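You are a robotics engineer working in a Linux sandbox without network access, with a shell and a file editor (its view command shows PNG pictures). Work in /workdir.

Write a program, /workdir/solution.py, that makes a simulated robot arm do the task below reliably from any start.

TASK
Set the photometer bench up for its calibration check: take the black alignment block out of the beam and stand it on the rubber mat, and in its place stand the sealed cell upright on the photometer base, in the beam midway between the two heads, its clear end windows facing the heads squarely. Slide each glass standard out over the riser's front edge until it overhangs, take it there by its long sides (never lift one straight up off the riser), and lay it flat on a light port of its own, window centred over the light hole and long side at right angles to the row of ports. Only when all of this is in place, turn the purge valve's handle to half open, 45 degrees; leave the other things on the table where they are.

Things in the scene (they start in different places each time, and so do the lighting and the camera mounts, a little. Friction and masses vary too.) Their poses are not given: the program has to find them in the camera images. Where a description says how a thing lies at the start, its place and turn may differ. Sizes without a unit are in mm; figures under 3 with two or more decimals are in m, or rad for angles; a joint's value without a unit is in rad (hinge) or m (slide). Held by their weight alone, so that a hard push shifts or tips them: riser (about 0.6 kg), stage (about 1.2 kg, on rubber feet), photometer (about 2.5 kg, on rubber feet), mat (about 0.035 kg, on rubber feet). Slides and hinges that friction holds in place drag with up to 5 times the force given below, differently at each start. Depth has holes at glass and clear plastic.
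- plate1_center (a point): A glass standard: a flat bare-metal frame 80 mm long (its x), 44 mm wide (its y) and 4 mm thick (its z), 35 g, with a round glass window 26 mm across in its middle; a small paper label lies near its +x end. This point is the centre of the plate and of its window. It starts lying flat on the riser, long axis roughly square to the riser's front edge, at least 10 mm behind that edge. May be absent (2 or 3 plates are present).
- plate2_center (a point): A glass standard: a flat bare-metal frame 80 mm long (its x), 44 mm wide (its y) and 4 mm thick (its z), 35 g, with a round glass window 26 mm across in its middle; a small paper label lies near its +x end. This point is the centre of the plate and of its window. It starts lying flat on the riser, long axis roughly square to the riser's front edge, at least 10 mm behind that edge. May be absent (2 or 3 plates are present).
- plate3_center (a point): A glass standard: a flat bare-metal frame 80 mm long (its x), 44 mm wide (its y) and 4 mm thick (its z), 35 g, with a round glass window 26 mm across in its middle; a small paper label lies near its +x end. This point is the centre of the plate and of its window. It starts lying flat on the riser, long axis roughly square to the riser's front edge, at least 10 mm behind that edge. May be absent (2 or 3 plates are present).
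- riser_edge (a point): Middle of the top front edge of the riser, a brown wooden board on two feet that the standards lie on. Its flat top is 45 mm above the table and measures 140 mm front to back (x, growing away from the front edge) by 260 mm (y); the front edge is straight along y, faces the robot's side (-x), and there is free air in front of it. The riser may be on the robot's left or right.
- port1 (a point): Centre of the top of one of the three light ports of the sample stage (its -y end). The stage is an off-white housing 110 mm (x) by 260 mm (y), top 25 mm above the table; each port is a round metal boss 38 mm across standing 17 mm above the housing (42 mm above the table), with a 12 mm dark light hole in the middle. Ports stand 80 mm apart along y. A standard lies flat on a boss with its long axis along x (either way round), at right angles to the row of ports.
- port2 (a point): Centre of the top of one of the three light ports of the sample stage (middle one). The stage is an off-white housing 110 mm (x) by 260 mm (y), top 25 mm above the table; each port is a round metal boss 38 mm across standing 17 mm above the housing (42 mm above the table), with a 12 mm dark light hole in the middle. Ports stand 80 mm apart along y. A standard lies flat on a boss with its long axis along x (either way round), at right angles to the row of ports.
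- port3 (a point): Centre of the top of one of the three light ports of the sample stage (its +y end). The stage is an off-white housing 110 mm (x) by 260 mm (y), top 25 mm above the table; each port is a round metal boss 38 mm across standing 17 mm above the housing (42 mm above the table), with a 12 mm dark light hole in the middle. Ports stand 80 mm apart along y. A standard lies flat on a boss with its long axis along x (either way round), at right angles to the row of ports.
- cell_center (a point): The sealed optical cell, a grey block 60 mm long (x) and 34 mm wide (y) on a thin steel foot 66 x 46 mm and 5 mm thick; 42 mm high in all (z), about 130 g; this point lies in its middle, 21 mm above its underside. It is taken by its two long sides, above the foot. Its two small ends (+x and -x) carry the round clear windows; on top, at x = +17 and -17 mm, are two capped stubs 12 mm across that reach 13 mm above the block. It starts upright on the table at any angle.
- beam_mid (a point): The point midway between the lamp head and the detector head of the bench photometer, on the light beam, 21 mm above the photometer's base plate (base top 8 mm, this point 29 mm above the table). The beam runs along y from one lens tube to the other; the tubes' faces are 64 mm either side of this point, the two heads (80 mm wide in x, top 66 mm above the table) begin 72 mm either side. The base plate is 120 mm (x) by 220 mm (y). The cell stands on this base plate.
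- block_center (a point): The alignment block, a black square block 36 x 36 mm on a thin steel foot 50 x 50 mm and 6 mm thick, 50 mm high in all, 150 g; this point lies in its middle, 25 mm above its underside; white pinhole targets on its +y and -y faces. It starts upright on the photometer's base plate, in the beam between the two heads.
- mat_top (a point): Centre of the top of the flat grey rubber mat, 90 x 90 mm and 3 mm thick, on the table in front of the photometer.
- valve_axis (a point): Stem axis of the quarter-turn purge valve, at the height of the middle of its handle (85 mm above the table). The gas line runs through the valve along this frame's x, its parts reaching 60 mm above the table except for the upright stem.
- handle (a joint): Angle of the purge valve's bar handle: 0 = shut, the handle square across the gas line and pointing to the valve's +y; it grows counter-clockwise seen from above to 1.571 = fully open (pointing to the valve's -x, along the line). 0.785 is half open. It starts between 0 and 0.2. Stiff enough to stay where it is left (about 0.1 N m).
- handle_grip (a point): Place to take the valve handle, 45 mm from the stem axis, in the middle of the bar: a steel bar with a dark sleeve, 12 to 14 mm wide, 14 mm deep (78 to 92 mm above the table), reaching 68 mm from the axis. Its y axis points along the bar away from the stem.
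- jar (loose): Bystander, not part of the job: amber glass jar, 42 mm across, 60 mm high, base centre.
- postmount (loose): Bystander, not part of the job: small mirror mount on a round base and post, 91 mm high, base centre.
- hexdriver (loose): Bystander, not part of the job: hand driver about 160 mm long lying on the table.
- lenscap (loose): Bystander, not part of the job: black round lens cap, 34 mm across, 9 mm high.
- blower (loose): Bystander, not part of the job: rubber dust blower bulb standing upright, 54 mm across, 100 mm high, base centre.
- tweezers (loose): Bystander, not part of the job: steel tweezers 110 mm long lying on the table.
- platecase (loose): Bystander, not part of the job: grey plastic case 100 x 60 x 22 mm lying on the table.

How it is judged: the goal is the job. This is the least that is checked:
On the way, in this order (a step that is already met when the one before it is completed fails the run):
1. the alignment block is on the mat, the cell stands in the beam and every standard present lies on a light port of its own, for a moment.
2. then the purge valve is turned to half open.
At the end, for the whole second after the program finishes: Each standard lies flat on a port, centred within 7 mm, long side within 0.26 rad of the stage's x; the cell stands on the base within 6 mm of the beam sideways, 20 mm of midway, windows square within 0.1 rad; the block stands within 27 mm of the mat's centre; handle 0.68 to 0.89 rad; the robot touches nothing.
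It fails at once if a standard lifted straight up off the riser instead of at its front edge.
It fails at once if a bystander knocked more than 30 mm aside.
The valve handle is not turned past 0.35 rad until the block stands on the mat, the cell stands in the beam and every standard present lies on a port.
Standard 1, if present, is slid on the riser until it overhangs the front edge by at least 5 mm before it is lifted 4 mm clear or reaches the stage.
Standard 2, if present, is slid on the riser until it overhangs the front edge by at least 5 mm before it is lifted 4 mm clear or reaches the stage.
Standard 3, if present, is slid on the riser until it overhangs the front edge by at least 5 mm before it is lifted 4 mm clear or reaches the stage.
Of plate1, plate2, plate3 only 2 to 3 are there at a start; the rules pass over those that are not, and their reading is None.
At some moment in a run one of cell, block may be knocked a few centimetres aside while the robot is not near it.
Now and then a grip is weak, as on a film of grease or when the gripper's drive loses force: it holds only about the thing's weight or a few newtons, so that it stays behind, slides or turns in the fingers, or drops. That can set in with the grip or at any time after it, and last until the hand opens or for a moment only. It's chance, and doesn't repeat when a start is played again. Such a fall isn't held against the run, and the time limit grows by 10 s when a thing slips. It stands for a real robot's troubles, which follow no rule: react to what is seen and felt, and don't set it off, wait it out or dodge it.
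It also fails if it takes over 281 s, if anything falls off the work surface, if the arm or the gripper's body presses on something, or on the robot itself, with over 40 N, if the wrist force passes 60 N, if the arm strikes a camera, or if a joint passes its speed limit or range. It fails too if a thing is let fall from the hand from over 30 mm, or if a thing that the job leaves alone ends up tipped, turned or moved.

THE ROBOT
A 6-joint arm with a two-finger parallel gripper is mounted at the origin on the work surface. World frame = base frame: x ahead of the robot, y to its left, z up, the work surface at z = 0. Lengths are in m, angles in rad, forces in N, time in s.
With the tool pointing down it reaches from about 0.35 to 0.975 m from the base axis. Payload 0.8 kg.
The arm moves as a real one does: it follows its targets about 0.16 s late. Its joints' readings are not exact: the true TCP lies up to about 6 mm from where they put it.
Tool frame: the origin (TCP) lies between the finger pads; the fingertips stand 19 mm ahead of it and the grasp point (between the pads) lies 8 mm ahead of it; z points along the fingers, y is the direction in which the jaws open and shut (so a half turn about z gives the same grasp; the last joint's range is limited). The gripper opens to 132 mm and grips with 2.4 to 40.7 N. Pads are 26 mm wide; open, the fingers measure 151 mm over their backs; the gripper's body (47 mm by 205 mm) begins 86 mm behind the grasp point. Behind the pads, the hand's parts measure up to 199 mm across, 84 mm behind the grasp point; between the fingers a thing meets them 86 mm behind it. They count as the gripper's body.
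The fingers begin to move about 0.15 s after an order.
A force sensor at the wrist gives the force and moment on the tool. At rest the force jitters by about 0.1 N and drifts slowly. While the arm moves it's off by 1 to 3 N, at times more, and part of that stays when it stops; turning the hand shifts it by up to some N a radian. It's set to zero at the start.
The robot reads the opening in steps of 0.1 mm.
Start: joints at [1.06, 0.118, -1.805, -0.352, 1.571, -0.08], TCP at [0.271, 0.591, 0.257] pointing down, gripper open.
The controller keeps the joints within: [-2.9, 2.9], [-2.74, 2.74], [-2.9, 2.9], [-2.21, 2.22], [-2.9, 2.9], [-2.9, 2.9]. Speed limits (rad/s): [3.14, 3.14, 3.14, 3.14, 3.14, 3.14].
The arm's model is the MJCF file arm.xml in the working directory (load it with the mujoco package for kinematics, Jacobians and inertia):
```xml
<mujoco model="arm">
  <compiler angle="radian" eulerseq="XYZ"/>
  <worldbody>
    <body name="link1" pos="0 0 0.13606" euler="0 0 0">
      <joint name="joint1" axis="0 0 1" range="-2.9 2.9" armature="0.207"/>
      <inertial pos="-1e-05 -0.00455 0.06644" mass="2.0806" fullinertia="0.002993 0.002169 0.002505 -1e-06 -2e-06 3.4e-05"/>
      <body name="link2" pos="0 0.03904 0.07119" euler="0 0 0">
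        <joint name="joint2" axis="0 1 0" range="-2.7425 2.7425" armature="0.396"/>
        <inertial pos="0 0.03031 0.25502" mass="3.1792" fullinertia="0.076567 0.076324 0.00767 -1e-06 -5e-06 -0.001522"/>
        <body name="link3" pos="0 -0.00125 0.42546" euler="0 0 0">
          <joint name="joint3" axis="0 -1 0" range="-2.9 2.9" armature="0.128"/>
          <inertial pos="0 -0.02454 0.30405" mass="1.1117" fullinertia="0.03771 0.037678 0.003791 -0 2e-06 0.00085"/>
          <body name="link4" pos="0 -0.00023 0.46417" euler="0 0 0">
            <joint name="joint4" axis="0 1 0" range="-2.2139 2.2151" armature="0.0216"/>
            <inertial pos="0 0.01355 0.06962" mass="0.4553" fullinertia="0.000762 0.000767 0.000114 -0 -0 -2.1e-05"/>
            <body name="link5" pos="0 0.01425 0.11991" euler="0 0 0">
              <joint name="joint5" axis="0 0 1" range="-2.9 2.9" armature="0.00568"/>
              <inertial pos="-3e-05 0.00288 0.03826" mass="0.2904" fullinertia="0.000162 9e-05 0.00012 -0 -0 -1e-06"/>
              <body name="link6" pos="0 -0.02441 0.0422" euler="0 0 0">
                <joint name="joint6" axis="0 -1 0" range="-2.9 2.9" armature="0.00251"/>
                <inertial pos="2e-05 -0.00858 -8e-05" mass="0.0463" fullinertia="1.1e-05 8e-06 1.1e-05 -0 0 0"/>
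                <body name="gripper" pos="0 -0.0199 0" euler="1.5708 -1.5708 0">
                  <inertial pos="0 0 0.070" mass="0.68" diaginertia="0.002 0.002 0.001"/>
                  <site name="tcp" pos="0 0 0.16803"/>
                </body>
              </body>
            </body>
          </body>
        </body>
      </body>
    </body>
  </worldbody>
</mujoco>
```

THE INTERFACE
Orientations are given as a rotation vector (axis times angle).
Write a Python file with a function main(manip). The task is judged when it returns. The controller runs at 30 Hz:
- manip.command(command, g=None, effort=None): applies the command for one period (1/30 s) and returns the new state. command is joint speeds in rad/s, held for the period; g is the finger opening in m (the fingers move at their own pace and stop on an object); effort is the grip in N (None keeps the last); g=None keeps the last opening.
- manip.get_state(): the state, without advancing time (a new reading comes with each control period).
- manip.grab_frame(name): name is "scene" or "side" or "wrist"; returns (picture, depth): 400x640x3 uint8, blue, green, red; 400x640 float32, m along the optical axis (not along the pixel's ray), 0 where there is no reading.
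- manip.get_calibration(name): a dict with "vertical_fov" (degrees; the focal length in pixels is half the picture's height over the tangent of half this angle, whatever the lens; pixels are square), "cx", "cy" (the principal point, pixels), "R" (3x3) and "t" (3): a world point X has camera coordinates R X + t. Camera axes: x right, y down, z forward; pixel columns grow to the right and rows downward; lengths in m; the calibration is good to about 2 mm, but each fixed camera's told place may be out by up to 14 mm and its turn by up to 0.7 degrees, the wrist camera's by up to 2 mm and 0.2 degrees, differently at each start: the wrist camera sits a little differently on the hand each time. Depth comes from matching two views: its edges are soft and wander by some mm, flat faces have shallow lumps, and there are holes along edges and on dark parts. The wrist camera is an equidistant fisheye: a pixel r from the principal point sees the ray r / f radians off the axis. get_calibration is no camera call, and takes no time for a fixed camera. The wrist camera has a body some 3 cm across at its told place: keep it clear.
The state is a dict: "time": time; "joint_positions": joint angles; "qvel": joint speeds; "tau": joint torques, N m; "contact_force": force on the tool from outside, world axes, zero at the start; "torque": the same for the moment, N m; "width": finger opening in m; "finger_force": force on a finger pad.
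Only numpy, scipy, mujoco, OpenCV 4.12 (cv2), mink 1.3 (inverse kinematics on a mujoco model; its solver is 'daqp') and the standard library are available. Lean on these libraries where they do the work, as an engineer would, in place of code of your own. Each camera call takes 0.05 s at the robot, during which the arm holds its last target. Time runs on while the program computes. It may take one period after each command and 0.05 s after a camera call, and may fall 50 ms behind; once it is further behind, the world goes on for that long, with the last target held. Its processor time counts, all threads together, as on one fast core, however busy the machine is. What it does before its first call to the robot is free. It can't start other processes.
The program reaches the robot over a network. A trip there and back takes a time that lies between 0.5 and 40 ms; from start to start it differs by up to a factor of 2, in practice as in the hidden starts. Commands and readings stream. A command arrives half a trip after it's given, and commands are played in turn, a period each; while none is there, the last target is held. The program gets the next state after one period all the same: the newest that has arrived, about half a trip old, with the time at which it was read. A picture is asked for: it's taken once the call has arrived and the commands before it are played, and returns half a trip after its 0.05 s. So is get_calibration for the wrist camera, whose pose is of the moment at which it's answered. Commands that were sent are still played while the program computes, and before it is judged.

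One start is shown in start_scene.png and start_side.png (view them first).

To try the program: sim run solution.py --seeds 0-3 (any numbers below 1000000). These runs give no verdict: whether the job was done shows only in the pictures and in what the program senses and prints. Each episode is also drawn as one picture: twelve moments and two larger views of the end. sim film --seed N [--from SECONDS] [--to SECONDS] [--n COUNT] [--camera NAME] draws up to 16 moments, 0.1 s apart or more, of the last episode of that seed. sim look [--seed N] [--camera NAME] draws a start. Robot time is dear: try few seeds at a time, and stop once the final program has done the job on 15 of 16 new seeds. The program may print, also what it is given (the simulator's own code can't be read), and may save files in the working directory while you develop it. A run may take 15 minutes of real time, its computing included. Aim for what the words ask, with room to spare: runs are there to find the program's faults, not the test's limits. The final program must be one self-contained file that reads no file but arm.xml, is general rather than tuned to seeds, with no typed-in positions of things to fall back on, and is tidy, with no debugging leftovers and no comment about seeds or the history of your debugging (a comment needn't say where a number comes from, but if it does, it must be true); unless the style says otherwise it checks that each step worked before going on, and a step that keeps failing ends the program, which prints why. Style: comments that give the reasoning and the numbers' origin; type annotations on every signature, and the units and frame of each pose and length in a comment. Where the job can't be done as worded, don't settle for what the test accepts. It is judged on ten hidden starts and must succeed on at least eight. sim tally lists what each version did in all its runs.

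```bash
cd /workdir; ls -la; cat arm.xml | head -5; sim --help; nproc; python3 --version
```

View /workdir/start_scene.png

View /workdir/start_side.png

```text
total 704
drwxr-xr-x  3 agent agent   4096 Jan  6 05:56 .
drwxr-xr-x 23 root  root    4096 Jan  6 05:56 ..
-rw-r--r--  1 agent agent   2073 Jan  1  1970 arm.xml
drwxr-xr-x  2 agent agent   4096 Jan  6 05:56 pics
-rw-r--r--  1 agent agent 370631 Jan  1  1970 start_scene.png
-rw-r--r--  1 agent agent 329645 Jan  1  1970 start_side.png
<mujoco model="arm">
  <compiler angle="radian" eulerseq="XYZ"/>
  <worldbody>
    <body name="link1" pos="0 0 0.13606" euler="0 0 0">
      <joint name="joint1" axis="0 0 1" range="-2.9 2.9" armature="0.207"/>
usage: sim [-h] {run,look,film,tally} ...

positional arguments:
  {run,look,film,tally}

options:
  -h, --help            show this help message and exit
4
Python 3.13.15
```

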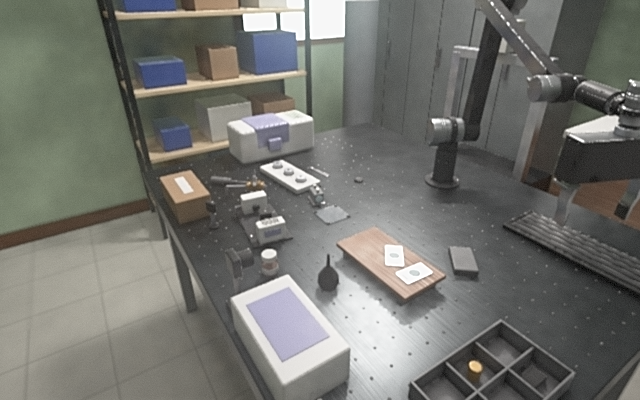

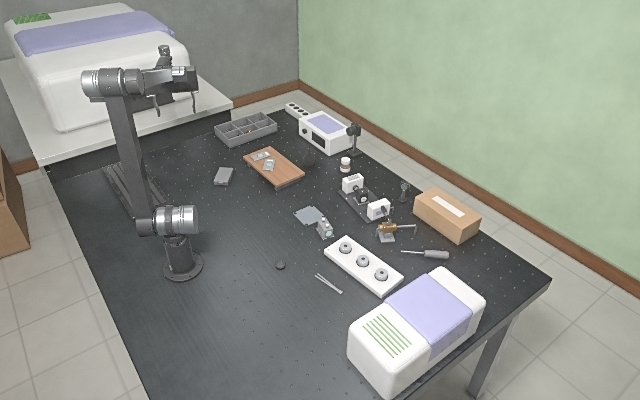

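```bash
cd /workdir; for c in run look film tally; do sim $c --help; done; ls pics; sim look --seed 1; sim look --seed 2 --camera wrist; ls pics; pip list 2>/dev/null
```

```text
usage: sim run [-h] [--seeds SEEDS] [--film] program

positional arguments:
  program

options:
  -h, --help     show this help message and exit
  --seeds SEEDS
  --film
usage: sim look [-h] [--seed SEED] [--camera CAMERA]

options:
  -h, --help       show this help message and exit
  --seed SEED
  --camera CAMERA
usage: sim film [-h] [--seed SEED] [--from START] [--to STOP] [--n N]
                [--camera CAMERA]

options:
  -h, --help       show this help message and exit
  --seed SEED
  --from START
  --to STOP
  --n N
  --camera CAMERA
usage: sim tally [-h] [program]

positional arguments:
  program

options:
  -h, --help  show this help message and exit
picture: /workdir/pics/look_1.png
picture: /workdir/pics/look_2.png
look_1.png
look_2.png
```

View /workdir/pics/look_1.png

View /workdir/pics/look_2.png

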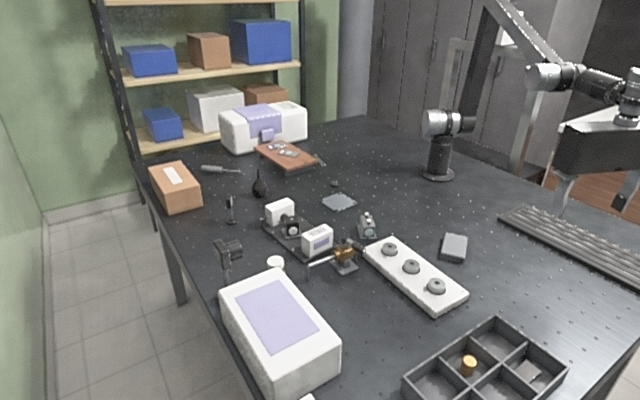

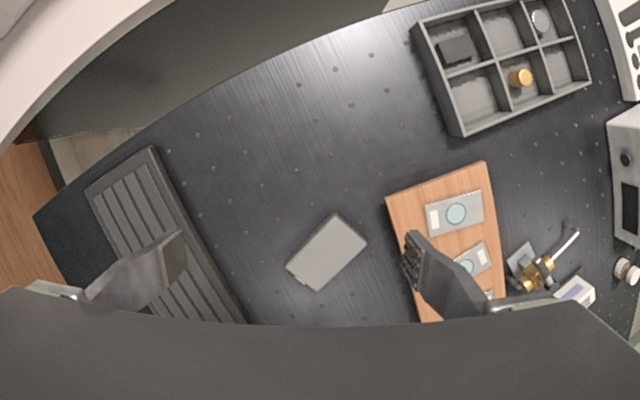

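```bash
mkdir -p /workdir/dev/data; cd /workdir; cat > dev/cap0.py <<'E'
import numpy as np, mujoco, pickle, time
from scipy.spatial.transform import Rotation as Rot
m=mujoco.MjModel.from_xml_path('arm.xml'); d=mujoco.MjData(m)
def fk(q):
    d.qpos[:]=q; mujoco.mj_kinematics(m,d); mujoco.mj_comPos(m,d)
    return d.site_xpos[0].copy(), d.site_xmat[0].reshape(3,3).copy()
def main(manip):
    s=manip.get_state(); print(s)
    p,R=fk(s['joint_positions']); print(p,R)
    for n in ['scene','side','wrist']:
        c=manip.get_calibration(n); print(n,c)
        Rc=np.array(c['R']);t=np.array(c['t']); C=-Rc.T@t
        print('centre',C)
    print('cam in tool',R.T@(C-p),R.T@Rc.T)
E
sim run dev/cap0.py --seeds 0
```

```text
seed 0: ran (1.3 s)
  peaks (forces smoothed over 0.04 s; joint_speed as a share of its limit): {'wrist_N': 2.76, 'joint_speed': 0.04}
  printed:
    {'time': 0.0, 'joint_positions': array([ 1.0600779 ,  0.12509248, -1.8163582 , -0.33894865,  1.57050847,
           -0.08013152]), 'qvel': array([-0.00061011, -0.02883209,  0.09348902, -0.10160406,  0.01275207,
            0.00060694]), 'tau': array([ 2.93107354e-02, -1.19390965e+01,  1.04823523e+01, -1.78783918e+00,
           -6.95719534e-03,  1.43829225e-02]), 'contact_force': array([0., 0., 0.]), 'torque': array([-4.98277499e-05, -7.01092360e-04,  4.24098060e-04]), 'finger_force': 0.0, 'width': 0.1323}
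    [0.26819161 0.58452478 0.24387911] [[ 0.41716231  0.90870409 -0.0152475 ]
     [ 0.90828171 -0.41743479 -0.02779439]
     [-0.03162171 -0.00225425 -0.99949737]]
    scene {'vertical_fov': 55.90355725542322, 'cx': 320.6006056645125, 'cy': 192.94856688067975, 'R': array([[-0.84293503,  0.53783111,  0.0140797 ],
           [ 0.25996705,  0.4300755 , -0.86455318],
           [-0.47103893, -0.7251019 , -0.50234407]]), 't': array([ 0.43980722, -0.06268795,  1.4556793 ])}
    centre [1.07270733 0.84593436 0.67086244]
    side {'vertical_fov': 48.4252206564935, 'cx': 315.5083810614504, 'cy': 193.55625617963804, 'R': array([[ 8.10238320e-01, -5.86100412e-01,  4.14106816e-04],
           [-3.60995806e-01, -4.99605047e-01, -7.87449570e-01],
           [ 4.61731407e-01,  6.37872326e-01, -6.16378944e-01]]), 't': array([-0.44447106,  0.22751994,  1.466283  ])}
    centre [-0.23476768 -1.08213591  1.08313051]
    wrist {'vertical_fov': 65.70646984690485, 'cx': 316.48806201349754, 'cy': 202.88635545500634, 'R': array([[ 0.90859503, -0.41767371, -0.00193375],
           [-0.40141046, -0.87447726,  0.2723218 ],
           [-0.11543268, -0.246654  , -0.96220429]]), 't': array([-0.01399257,  0.58343589,  0.57031343])}
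    centre [0.31274366 0.64502718 0.38984866]
    cam in tool [ 0.06892285  0.01489977 -0.14825711] [[-2.72634969e-04 -9.70336304e-01 -2.41758936e-01]
     [ 9.99999914e-01 -3.39984092e-04  2.36863890e-04]
     [-3.12031824e-04 -2.41758851e-01  9.70336313e-01]]
1 run
```

```bash
cd /workdir; cat > dev/cap1.py <<'E'
import numpy as np, mujoco, pickle, time, mink
from scipy.spatial.transform import Rotation as Rot
m=mujoco.MjModel.from_xml_path('arm.xml'); d=mujoco.MjData(m)
cfg=mink.Configuration(m); task=mink.FrameTask('tcp','site',1.0,0.3)
def fk(q):
    d.qpos[:]=q; mujoco.mj_kinematics(m,d)
    return d.site_xpos[0].copy(), d.site_xmat[0].reshape(3,3).copy()
def down(y):
    c,s=np.cos(y),np.sin(y); return np.array([[c,s,0],[s,-c,0],[0,0,-1.]])
def ik(p,R,q):
    cfg.update(q); task.set_target(mink.SE3.from_rotation_and_translation(mink.SO3.from_matrix(R),np.array(p)))
    for i in range(30):
        cfg.integrate_inplace(mink.solve_ik(cfg,[task],1.0,'daqp',1e-4),1.0)
    return cfg.q.copy()
def main(manip):
    qt=np.array([1.06, 0.118, -1.805, -0.352, 1.571, -0.08]); log=[]; fr=[]
    def step(v):
        s=manip.command(v); log.append((qt.copy(),s)); return s
    for i in range(15): s=step(np.zeros(6))
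    for n in ['scene','side']:
        im,de=manip.grab_frame(n); fr.append(dict(n=n,im=im,de=de,cal=manip.get_calibration(n)))
    for a,r,z in [(0.65,0.52,0.28),(0.22,0.55,0.28),(-0.22,0.55,0.28),(-0.65,0.52,0.28),(0,0.6,0.15)]:
        q1=ik([r*np.cos(a),r*np.sin(a),z],down(a),qt); q0=qt.copy(); N=36
        for i in range(N):
            u=(i+1)/N; u=u**3*(10-15*u+6*u*u); qn=q0+(q1-q0)*u; v=(qn-qt)*30; qt=qn; step(v)
        for i in range(18): s=step(np.zeros(6))
        im,de=manip.grab_frame('wrist'); c=manip.get_calibration('wrist'); s=step(np.zeros(6))
        p,R=fk(s['joint_positions']); C=-c['R'].T@c['t']
        print(np.round(s['joint_positions']-qt,4),np.round(p-fk(qt)[0],4),np.round(R.T@(C-p),4),np.round(Rot.from_matrix(R.T@c['R'].T).as_rotvec(),4),s['contact_force'].round(2))
        fr.append(dict(n='wrist',im=im,de=de,cal=c,q=s['joint_positions']))
    pickle.dump((fr,log),open('dev/data/s_%d.pkl'%int(c['cx']*1000),'wb')); print(int(c['cx']*1000))
E
sim run dev/cap1.py --seeds 0-3; ls dev/data
```

```text
seed 0: ran (11.32 s)
  peaks (forces smoothed over 0.04 s; joint_speed as a share of its limit): {'wrist_N': 2.76, 'joint_speed': 0.32}
  printed:
    [-0.0012  0.0001  0.0004  0.0007  0.      0.0005] [ 0.0004 -0.0005  0.0001] [ 0.0689  0.015  -0.1483] [-0.1919 -0.1915  1.5628] [ 0.49 -0.78 -1.24]
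    [ 0.0007  0.      0.0003  0.0004 -0.0008  0.0003] [-0.0001  0.0002  0.0001] [ 0.0689  0.0148 -0.1483] [-0.1919 -0.1915  1.5625] [ 1.24 -1.38 -1.3 ]
    [-0.0012  0.0001  0.0004  0.0003  0.0002  0.0004] [-0.0001 -0.0006  0.0001] [ 0.0689  0.0149 -0.1483] [-0.1917 -0.1915  1.5626] [ 1.54 -2.45 -1.19]
    [ 0.0005 -0.0001  0.0005  0.0002  0.0012  0.0004] [0.0004 0.0003 0.0003] [ 0.0689  0.0149 -0.1483] [-0.1918 -0.1915  1.5625] [ 1.45 -3.42 -0.83]
    [ 0.0015 -0.0001  0.0002  0.0004 -0.0007 -0.0004] [0.     0.0007 0.0001] [ 0.0689  0.0147 -0.1483] [-0.1918 -0.1916  1.5622] [ 1.28 -1.88 -1.39]
    316488
seed 1: ran (11.32 s)
  peaks (forces smoothed over 0.04 s; joint_speed as a share of its limit): {'wrist_N': 2.76, 'joint_speed': 0.32}
  printed:
    [-0.0012  0.0001  0.0004  0.0008  0.      0.0005] [ 0.0004 -0.0005  0.0001] [ 0.0689  0.015  -0.1483] [-0.1919 -0.1915  1.5628] [-0.85 -0.37 -1.34]
    [ 0.0006  0.      0.0003  0.0004 -0.0008  0.0003] [-0.      0.0002  0.0001] [ 0.0689  0.0148 -0.1482] [-0.1918 -0.1916  1.5625] [-1.53 -0.4  -0.99]
    [-0.0012  0.0001  0.0004  0.0003  0.0001  0.0004] [-0.0001 -0.0006  0.0001] [ 0.0689  0.0149 -0.1483] [-0.1917 -0.1916  1.5627] [-2.33 -0.04 -1.04]
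    [ 0.0005 -0.      0.0005  0.0002  0.0011  0.0004] [0.0004 0.0003 0.0003] [ 0.0689  0.0149 -0.1483] [-0.1917 -0.1915  1.5626] [-2.27  0.25 -0.71]
    [ 0.0015 -0.0001  0.0002  0.0004 -0.0007 -0.0005] [0.     0.0007 0.0001] [ 0.0689  0.0147 -0.1483] [-0.1917 -0.1916  1.5622] [-1.95 -0.47 -1.05]
    316488
seed 2: ran (11.33 s)
  peaks (forces smoothed over 0.04 s; joint_speed as a share of its limit): {'wrist_N': 2.76, 'joint_speed': 0.32}
  printed:
    [-0.0011  0.0001  0.0004  0.0007  0.0001  0.0005] [ 0.0003 -0.0004  0.0001] [ 0.0689  0.015  -0.1483] [-0.192  -0.1914  1.5628] [-0.54 -0.67 -1.07]
    [ 0.0007  0.      0.0003  0.0004 -0.0009  0.0003] [-0.      0.0002  0.0001] [ 0.0689  0.0148 -0.1483] [-0.192  -0.1914  1.5625] [-0.56 -0.82 -0.82]
    [-0.0012  0.0001  0.0004  0.0003  0.0002  0.0004] [-0.0001 -0.0006  0.0001] [ 0.0689  0.0149 -0.1483] [-0.1917 -0.1916  1.5627] [-0.58 -0.95 -0.86]
    [ 0.0005 -0.0001  0.0005  0.0002  0.0012  0.0003] [0.0004 0.0003 0.0003] [ 0.0689  0.0149 -0.1483] [-0.1918 -0.1915  1.5626] [-1.08 -0.68 -0.81]
    [ 0.0014 -0.0001  0.0003  0.0004 -0.0008 -0.0004] [0.     0.0007 0.0001] [ 0.0689  0.0147 -0.1483] [-0.1917 -0.1917  1.5622] [-0.96 -0.62 -0.75]
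    316488
seed 3: ran (11.32 s)
  peaks (forces smoothed over 0.04 s; joint_speed as a share of its limit): {'wrist_N': 2.76, 'joint_speed': 0.32}
  printed:
    [-0.0012  0.0001  0.0004  0.0007  0.0001  0.0005] [ 0.0004 -0.0005  0.0001] [ 0.0689  0.015  -0.1483] [-0.1919 -0.1915  1.5628] [-0.21 -0.97 -1.51]
    [ 0.0006  0.      0.0003  0.0004 -0.0008  0.0003] [-0.      0.0002  0.0001] [ 0.0689  0.0148 -0.1482] [-0.1919 -0.1916  1.5625] [-0.25 -1.06 -1.07]
    [-0.0012  0.0001  0.0004  0.0003  0.0002  0.0004] [-0.0001 -0.0006  0.0001] [ 0.0689  0.0149 -0.1483] [-0.1917 -0.1916  1.5627] [-0.01 -0.75 -1.14]
    [ 0.0005 -0.0001  0.0005  0.0002  0.0011  0.0004] [0.0004 0.0003 0.0003] [ 0.0689  0.0149 -0.1483] [-0.1917 -0.1915  1.5625] [-0.39 -1.27 -1.16]
    [ 0.0015 -0.0001  0.0002  0.0004 -0.0007 -0.0005] [0.     0.0007 0.0001] [ 0.0689  0.0147 -0.1483] [-0.1918 -0.1916  1.5622] [-0.27 -0.79 -1.27]
    316488
seed 0 drawn, picture: /workdir/pics/film_5_0.png
seed 1 drawn, picture: /workdir/pics/film_5_1.png
seed 2 drawn, picture: /workdir/pics/film_5_2.png
seed 3 drawn, picture: /workdir/pics/film_5_3.png
4 run
s_316488.pkl
```

```bash
cd /workdir; cat > dev/v.py <<'E'
import pickle,sys,cv2,numpy as np
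fr,log=pickle.load(open(sys.argv[1],'rb'))
rows=[]
for f in fr[2:]:
    de=f['de']; c=cv2.applyColorMap(np.clip((de-0.1)/0.5*255,0,255).astype(np.uint8),cv2.COLORMAP_TURBO); c[de==0]=0
    rows.append(np.hstack([f['im'],c]))
cv2.imwrite('dev/a.png',np.vstack(rows[:3]));cv2.imwrite('dev/b.png',np.vstack(rows[3:]))
E
python3 dev/v.py dev/data/s_316488.pkl
```

View /workdir/dev/a.png

View /workdir/dev/b.png

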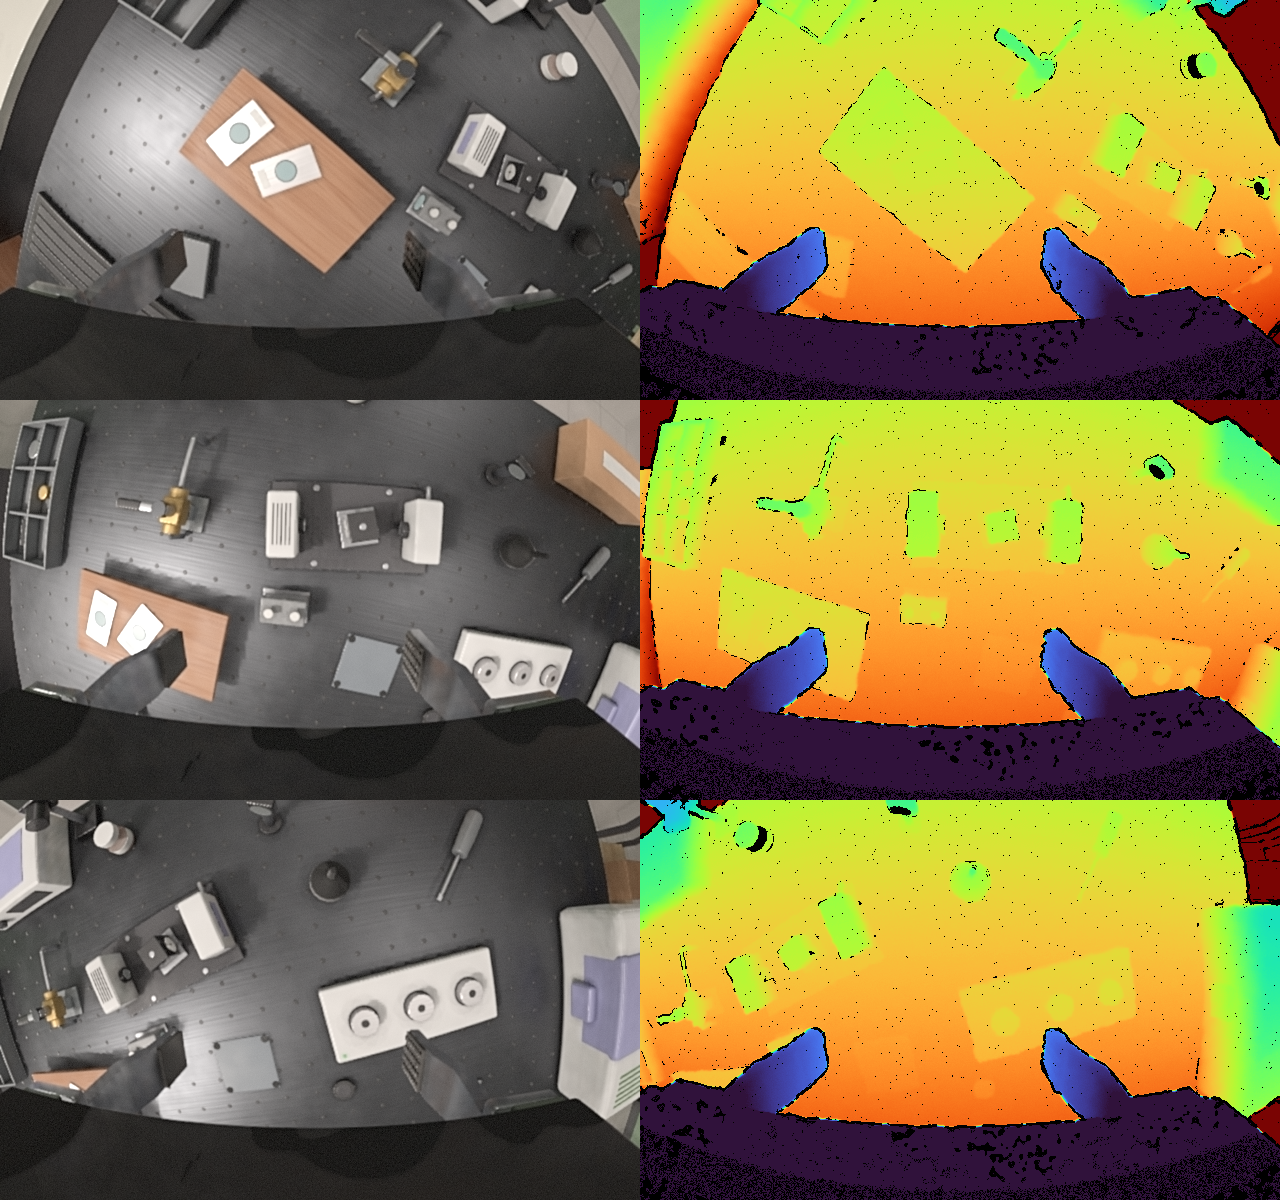

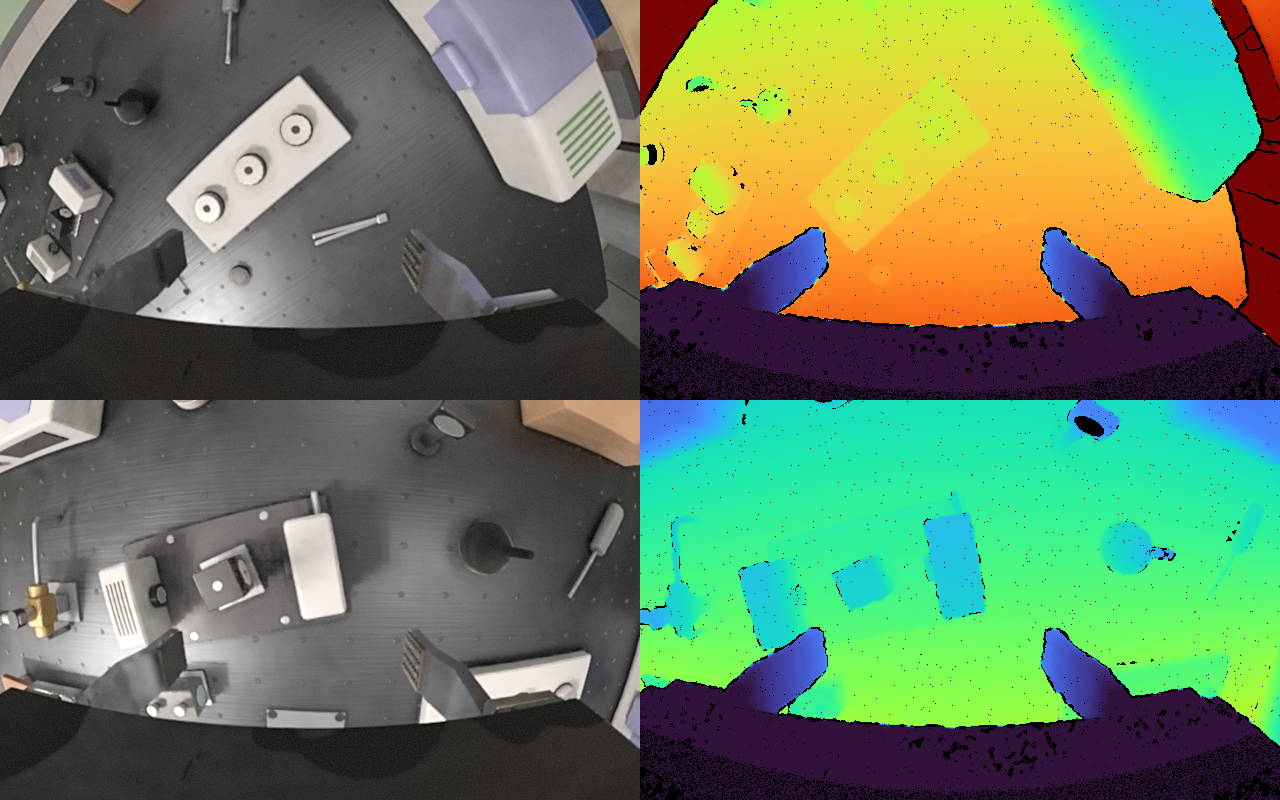

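```bash
cd /workdir; sed -i "s/\[(0.65,0.52,0.28).*\]:/[(0.7,0.48,0.28),(0.35,0.5,0.28),(0,0.52,0.28),(-0.35,0.5,0.28),(-0.7,0.48,0.28)]:/; s/^        print(np.round.*//; s/    pickle.dump.*/    k=int(time.time()*1000)%10**8; pickle.dump((fr,log),open('dev\/data\/s_%d.pkl'%k,'wb')); print(k)/" dev/cap1.py; mv dev/data/s_316488.pkl dev/data/old.pkl; sim run dev/cap1.py --seeds 4-11 > dev/out.txt; grep -E "^    [0-9]+$|ran" dev/out.txt
cat > dev/mos.py <<'E'
import pickle,sys,cv2,numpy as np,glob
def cloud(f):
    c=f['cal']; F=200/np.tan(np.radians(c['vertical_fov'])/2)
    u,v=np.meshgrid(np.arange(640)-c['cx'],np.arange(400)-c['cy']); r=np.hypot(u,v)+1e-9
    k=np.tan(r/F)/r; P=np.dstack([u*k,v*k,np.ones_like(u)])*f['de'][...,None]
    return (P-c['t'])@c['R']
def mos(fr,res=0.002):
    W=int(1.4/res);H=int(0.8/res); Z=np.full((H,W),-1.);C=np.zeros((H,W,3),np.uint8)
    for f in fr:
        P=cloud(f); ok=(f['de']>0.25); ok[:,:110]=0; ok[:,-110:]=0; P=P[ok];col=f['im'][ok]
        o=np.argsort(P[:,2]);P=P[o];col=col[o]
        i=((1.0-P[:,0])/res).astype(int);j=((0.7-P[:,1])/res).astype(int); k=(i>=0)&(i<H)&(j>=0)&(j<W)
        i,j,P,col=i[k],j[k],P[k],col[k]; k=P[:,2]>Z[i,j]; Z[i[k],j[k]]=P[k,2];C[i[k],j[k]]=col[k]
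    return Z,C
if __name__=='__main__':
  rows=[]
  for fn in sorted(glob.glob('dev/data/s_*.pkl')):
    fr,log=pickle.load(open(fn,'rb')); Z,C=mos(fr[2:])
    for f in fr[2:]:
        P=cloud(f)[f['de']>0.25]; P=P[np.abs(P[:,2])<0.015]
        A=np.c_[P[:,:2]-P[:,:2].mean(0),np.ones(len(P))]; w=np.ones(len(P),bool)
        for i in range(5):
            x=np.linalg.lstsq(A[w],P[w,2],rcond=None)[0]; e=P[:,2]-A@x; w=abs(e)<2.5*e[w].std()
        print((x*1000).round(1),round(e[w].std()*1000,2),end=' | ')
    print()
    rows.append(np.hstack([C,cv2.applyColorMap(np.clip((Z+0.01)/0.12*255,0,255).astype(np.uint8),cv2.COLORMAP_TURBO)]))
  cv2.imwrite('dev/a.png',np.vstack(rows[:4]));cv2.imwrite('dev/b.png',np.vstack(rows[4:]))
E
python3 dev/mos.py
```

View /workdir/dev/a.png

View /workdir/dev/b.png

```text
seed 4: ran (11.32 s)
    15130989
seed 5: ran (11.32 s)
    15131471
seed 6: ran (11.32 s)
    15129993
seed 7: ran (11.32 s)
    15130261
seed 8: ran (11.33 s)
    15151360
seed 9: ran (11.33 s)
    15150164
seed 10: ran (11.32 s)
    15150404
seed 11: ran (11.32 s)
    15152129
[-9.9 -6.1 -2.3] 0.85 | [-11.5  -2.1  -2.4] 0.86 | [-11.6   2.1  -2.6] 0.87 | [-10.1   6.1  -2.3] 0.85 | [-7.3  9.2 -1.9] 0.84 | 
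[-9.6 -8.2 -4.3] 0.85 | [-11.8  -4.1  -4.3] 0.86 | [-12.6   0.3  -4.6] 0.87 | [-11.7   4.8  -4.3] 0.86 | [-9.2  8.5 -3.9] 0.84 | 
[-9.7 -6.4 -6. ] 0.86 | [-11.3  -2.4  -6.1] 0.86 | [-11.6   1.7  -6.4] 0.87 | [-10.3   5.7  -6. ] 0.86 | [-7.6  8.9 -5.7] 0.85 | 
[-8.2 -6.3 -7.6] 0.87 | [-9.9 -2.7 -7.7] 0.89 | [-10.3   0.9  -8. ] 0.87 | [-9.4  4.5 -7.6] 0.86 | [-7.1  7.4 -7.4] 0.84 | 
[-6.4 -5.4 -3.9] 0.85 | [-7.8 -2.5 -3.9] 0.86 | [-8.5  0.1 -4.1] 0.88 | [-7.6  3.4 -3.9] 0.87 | [-5.9  5.8 -3.6] 0.85 | 
[-9.6 -5.1 -5.6] 0.85 | [-10.8  -1.2  -5.6] 0.86 | [-10.6   2.7  -5.8] 0.88 | [-9.   6.5 -5.4] 0.87 | [-6.1  9.1 -5. ] 0.85 | 
[-7.8 -7.9 -2.7] 0.84 | [-9.9 -4.4 -2.7] 0.85 | [-11.1  -0.9  -3.1] 0.87 | [-10.6   3.5  -3. ] 0.86 | [-8.6  6.8 -2.7] 0.84 | 
[-7.  -8.9 -5.9] 0.87 | [-9.6 -5.4 -6.1] 0.88 | [-11.1  -1.8  -6.5] 0.87 | [-11.1   2.3  -6.5] 0.85 | [-9.5  5.9 -6.2] 0.84 |
```

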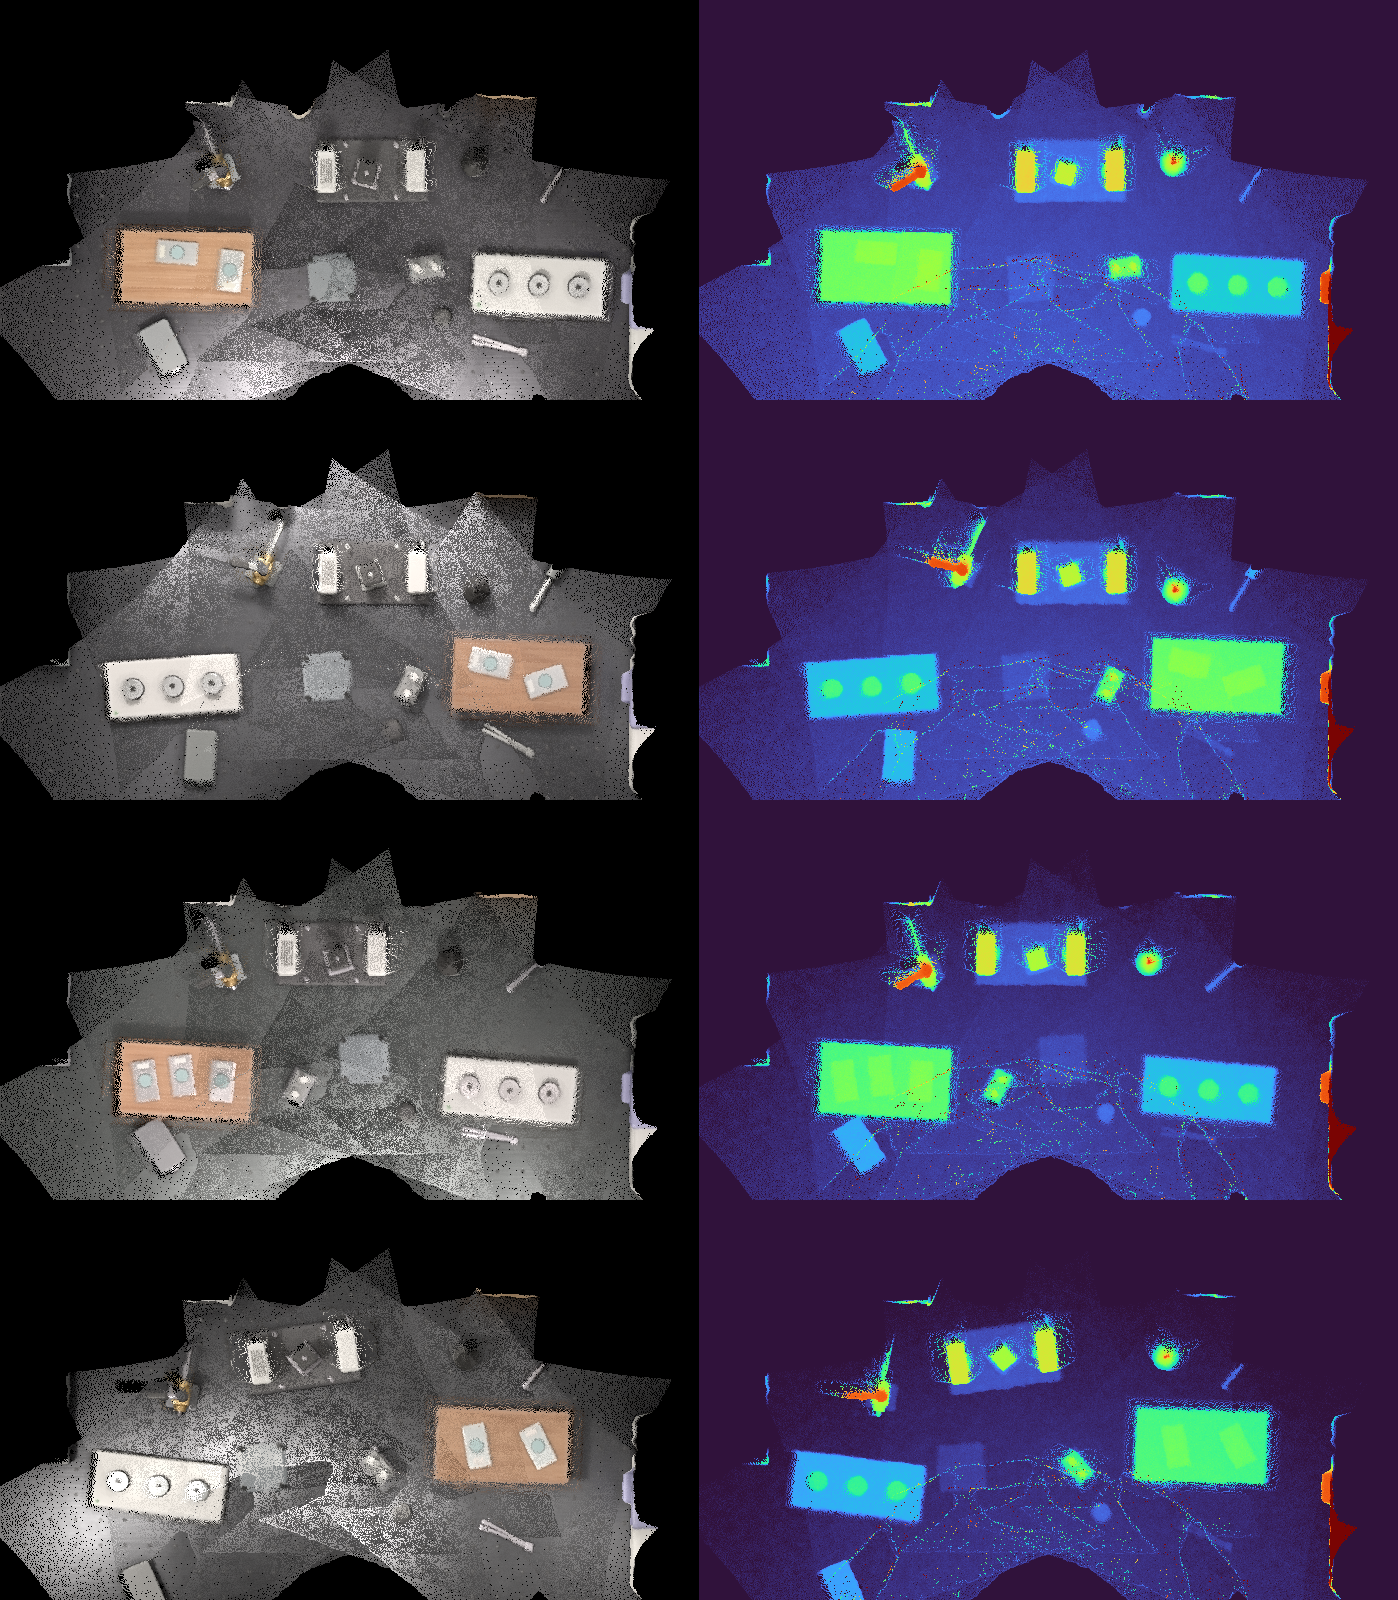

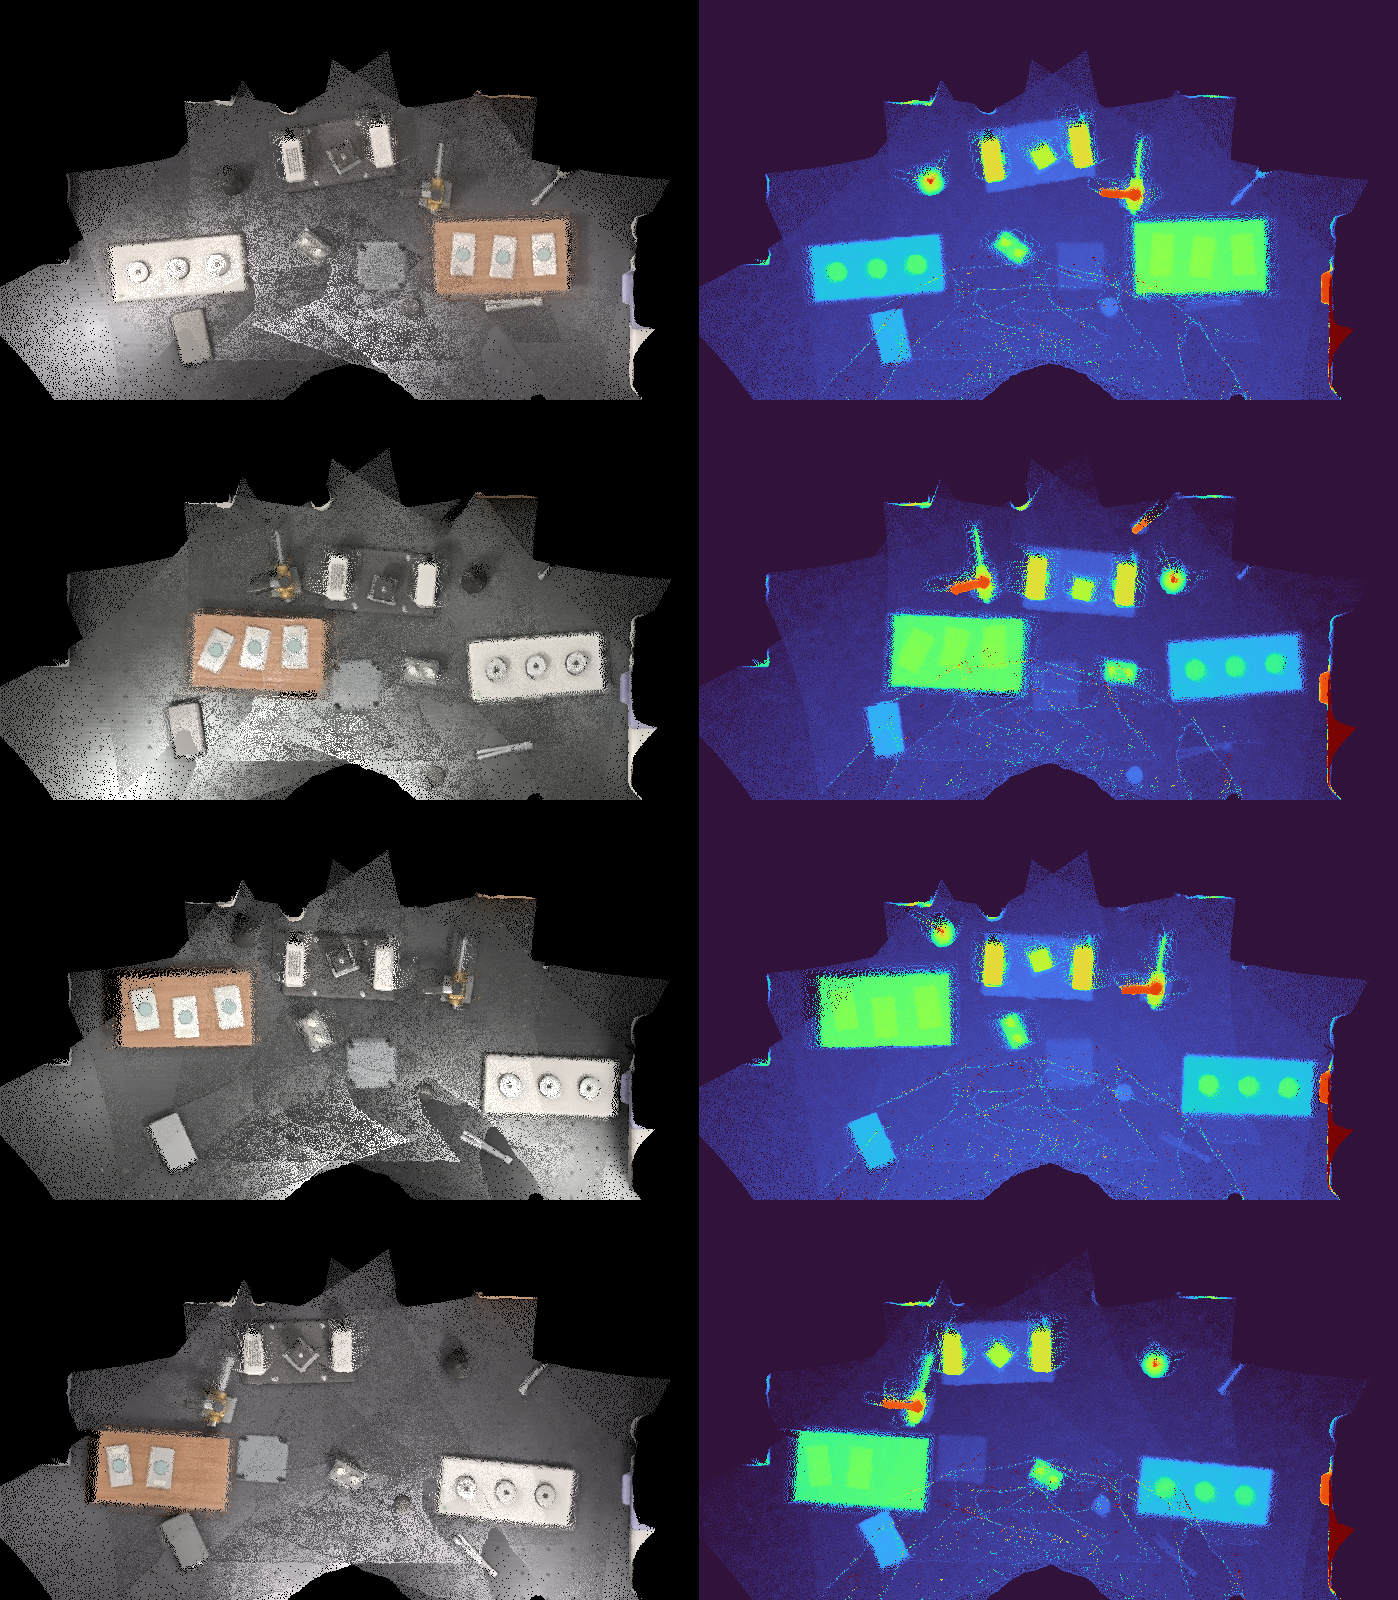

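```bash
cd /workdir; cat > dev/cap2.py <<'E'
import sys; sys.path.insert(0,'dev')
exec(open('dev/cap1.py').read().split('def main')[0])
exec(open('dev/mos.py').read().split('def mos')[0])
def main(manip):
    S=dict(qt=np.array([1.06, 0.118, -1.805, -0.352, 1.571, -0.08])); log=[]; fr=[]
    def step(v,g=None):
        s=manip.command(v,g); S['qt']=S['qt']+v/30; log.append((S['qt'].copy(),s)); return s
    def go(p,y,N=36,g=None):
        q0=S['qt'].copy(); q1=ik(p,down(y),q0)
        for i in range(N):
            u=(i+1)/N; u=u**3*(10-15*u+6*u*u); step((q0+(q1-q0)*u-S['qt'])*30,g)
        for i in range(14): s=step(np.zeros(6))
        return s
    def look(tag):
        im,de=manip.grab_frame('wrist'); c=manip.get_calibration('wrist'); s=step(np.zeros(6))
        f=dict(n='wrist',im=im,de=de,cal=c,q=s['joint_positions'],w=s['width']); fr.append(f)
        P=cloud(f)[f['de']>0.17][::7]; P=P[np.abs(P[:,2])<0.015]; C=-c['R'].T@c['t']
        A=np.c_[P[:,:2]-C[:2],np.ones(len(P))]; w=np.ones(len(P),bool)
        for i in range(6):
            x=np.linalg.lstsq(A[w],P[w,2],rcond=None)[0]; e=P[:,2]-A@x; w=abs(e)<2.5*e[w].std()
        print(tag,(x*1000).round(1),round(e[w].std()*1000,2))
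    def touch(p,y):
        s=go(p,y,g=0.0); f0=s['contact_force'][2]; p=np.array(p,float); out=[]
        for i in range(150):
            p[2]-=0.01/30; s=step((ik(p,down(y),S['qt'])-S['qt'])*30)
            out.append((p[2]*1000,fk(s['joint_positions'])[0][2]*1000,s['contact_force'][2]-f0))
            if out[-1][2]>5: break
        for i in range(12):
            s=step(np.zeros(6)); out.append((p[2]*1000,fk(s['joint_positions'])[0][2]*1000,s['contact_force'][2]-f0))
        print('touch',p[:2]); print(np.array(out)[-24::2].round(1).T, 'noise',np.abs(np.array(out)[:-24,2]).max())
        p[2]=0.14; go(p,y); look('after')
    for i in range(15): step(np.zeros(6))
    for p,y in [([.5,0,.28],0),([.5,0,.2],0),([.5,0,.12],0),([.5,0,.12],1.57),([.5,0,.12],-1.57),([.5,0,.12],-2.8),([.7,0,.14],0),([.37,0,.12],0)]:
        go(p,y); look(str((p,y)))
    touch([.36,0,.04],0); go([.55,0,.14],0); touch([.55,0,.04],0)
    go([.45,-.4,.3],-1.57,g=0.054); look('box')
    pickle.dump((fr,log),open('dev/data/c_%d.pkl'%(time.time()*1000%1e8),'wb'))
E
sim run dev/cap2.py --seeds 6-7
```

```text
seed 6: ran (32.14 s)
  peaks (forces smoothed over 0.04 s; joint_speed as a share of its limit): {'wrist_N': 30.94, 'joint_speed': 1.01}
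  printed:
    ([0.5, 0, 0.28], 0) [-10.8   2.1  -2.4] 0.86
    ([0.5, 0, 0.2], 0) [-11.8   2.2  -2.7] 0.78
    ([0.5, 0, 0.12], 0) [-12.1   2.4  -2.6] 0.71
    ([0.5, 0, 0.12], 1.57) [-10.7  -0.2  -1.9] 0.69
    ([0.5, 0, 0.12], -1.57) [-10.2   3.3  -2.2] 0.7
    ([0.5, 0, 0.12], -2.8) [-8.3  2.2 -1.4] 0.7
    ([0.7, 0, 0.14], 0) [-11.1   1.5  -2.6] 0.71
    ([0.37, 0, 0.12], 0) [-11.7   2.4  -2.6] 0.68
    touch [0.36 0.  ]
    [[18.  17.3 16.7 16.  15.3 14.7 14.3 14.3 14.3 14.3 14.3 14.3]
     [19.6 18.9 18.3 17.6 16.9 16.3 16.  15.9 15.9 15.9 15.9 15.9]
     [-0.   0.2  0.2  0.3  0.   0.1 11.8 23.8 28.3 26.7 26.7 26.9]] noise 0.6856197422776846
    after [-11.    2.3  -2.2] 0.7
    touch [0.55 0.  ]
    [[16.7 16.  15.3 14.7 14.  13.3 13.  13.  13.  13.  13.  13. ]
     [18.3 17.6 16.9 16.3 15.6 15.7 15.6 15.7 15.6 15.7 15.6 15.6]
     [ 0.2  0.3  0.4  0.5  2.6  2.2  9.9  3.2  7.8  4.4  7.7 10.9]] noise 0.7796575310298021
    after [-11.4   1.7  -2.5] 0.71
    box [-6.3  9.2 -2.7] 0.86
seed 7: ran (32.13 s)
  peaks (forces smoothed over 0.04 s; joint_speed as a share of its limit): {'wrist_N': 30.93, 'joint_speed': 1.01}
  printed:
    ([0.5, 0, 0.28], 0) [-11.8   0.3  -4.4] 0.87
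    ([0.5, 0, 0.2], 0) [-12.8   0.4  -4.5] 0.79
    ([0.5, 0, 0.12], 0) [-13.2   0.5  -4.2] 0.71
    ([0.5, 0, 0.12], 1.57) [-9.  -1.1 -3.5] 0.7
    ([0.5, 0, 0.12], -1.57) [-12.3   3.4  -3.8] 0.72
    ([0.5, 0, 0.12], -2.8) [-9.2  4.  -3. ] 0.7
    ([0.7, 0, 0.14], 0) [-11.8  -0.5  -4.3] 0.71
    ([0.37, 0, 0.12], 0) [-12.4   0.3  -4.3] 0.7
    touch [0.36 0.  ]
    [[18.  17.3 16.7 16.  15.3 14.7 14.3 14.3 14.3 14.3 14.3 14.3]
     [19.6 18.9 18.3 17.6 16.9 16.3 16.  15.9 15.9 15.9 15.9 15.9]
     [ 0.   0.1  0.   0.  -0.2 -0.  11.3 23.8 28.3 26.4 26.4 26.3]] noise 0.7529238105477731
    after [-11.7   0.3  -3.9] 0.7
    touch [0.55 0.  ]
    [[16.7 16.  15.3 14.7 14.  13.3 13.  13.  13.  13.  13.  13. ]
     [18.3 17.6 16.9 16.3 15.6 15.7 15.6 15.7 15.6 15.7 15.6 15.6]
     [-0.1  0.6  0.2 -0.1  2.1  2.4  6.2  4.2  7.9  4.2  7.5 10. ]] noise 0.6974752257977445
    after [-12.   -0.3  -4.1] 0.72
    box [-8.   9.9 -4.7] 0.85
seed 6 drawn, picture: /workdir/pics/film_15_6.png
seed 7 drawn, picture: /workdir/pics/film_15_7.png
2 run
```

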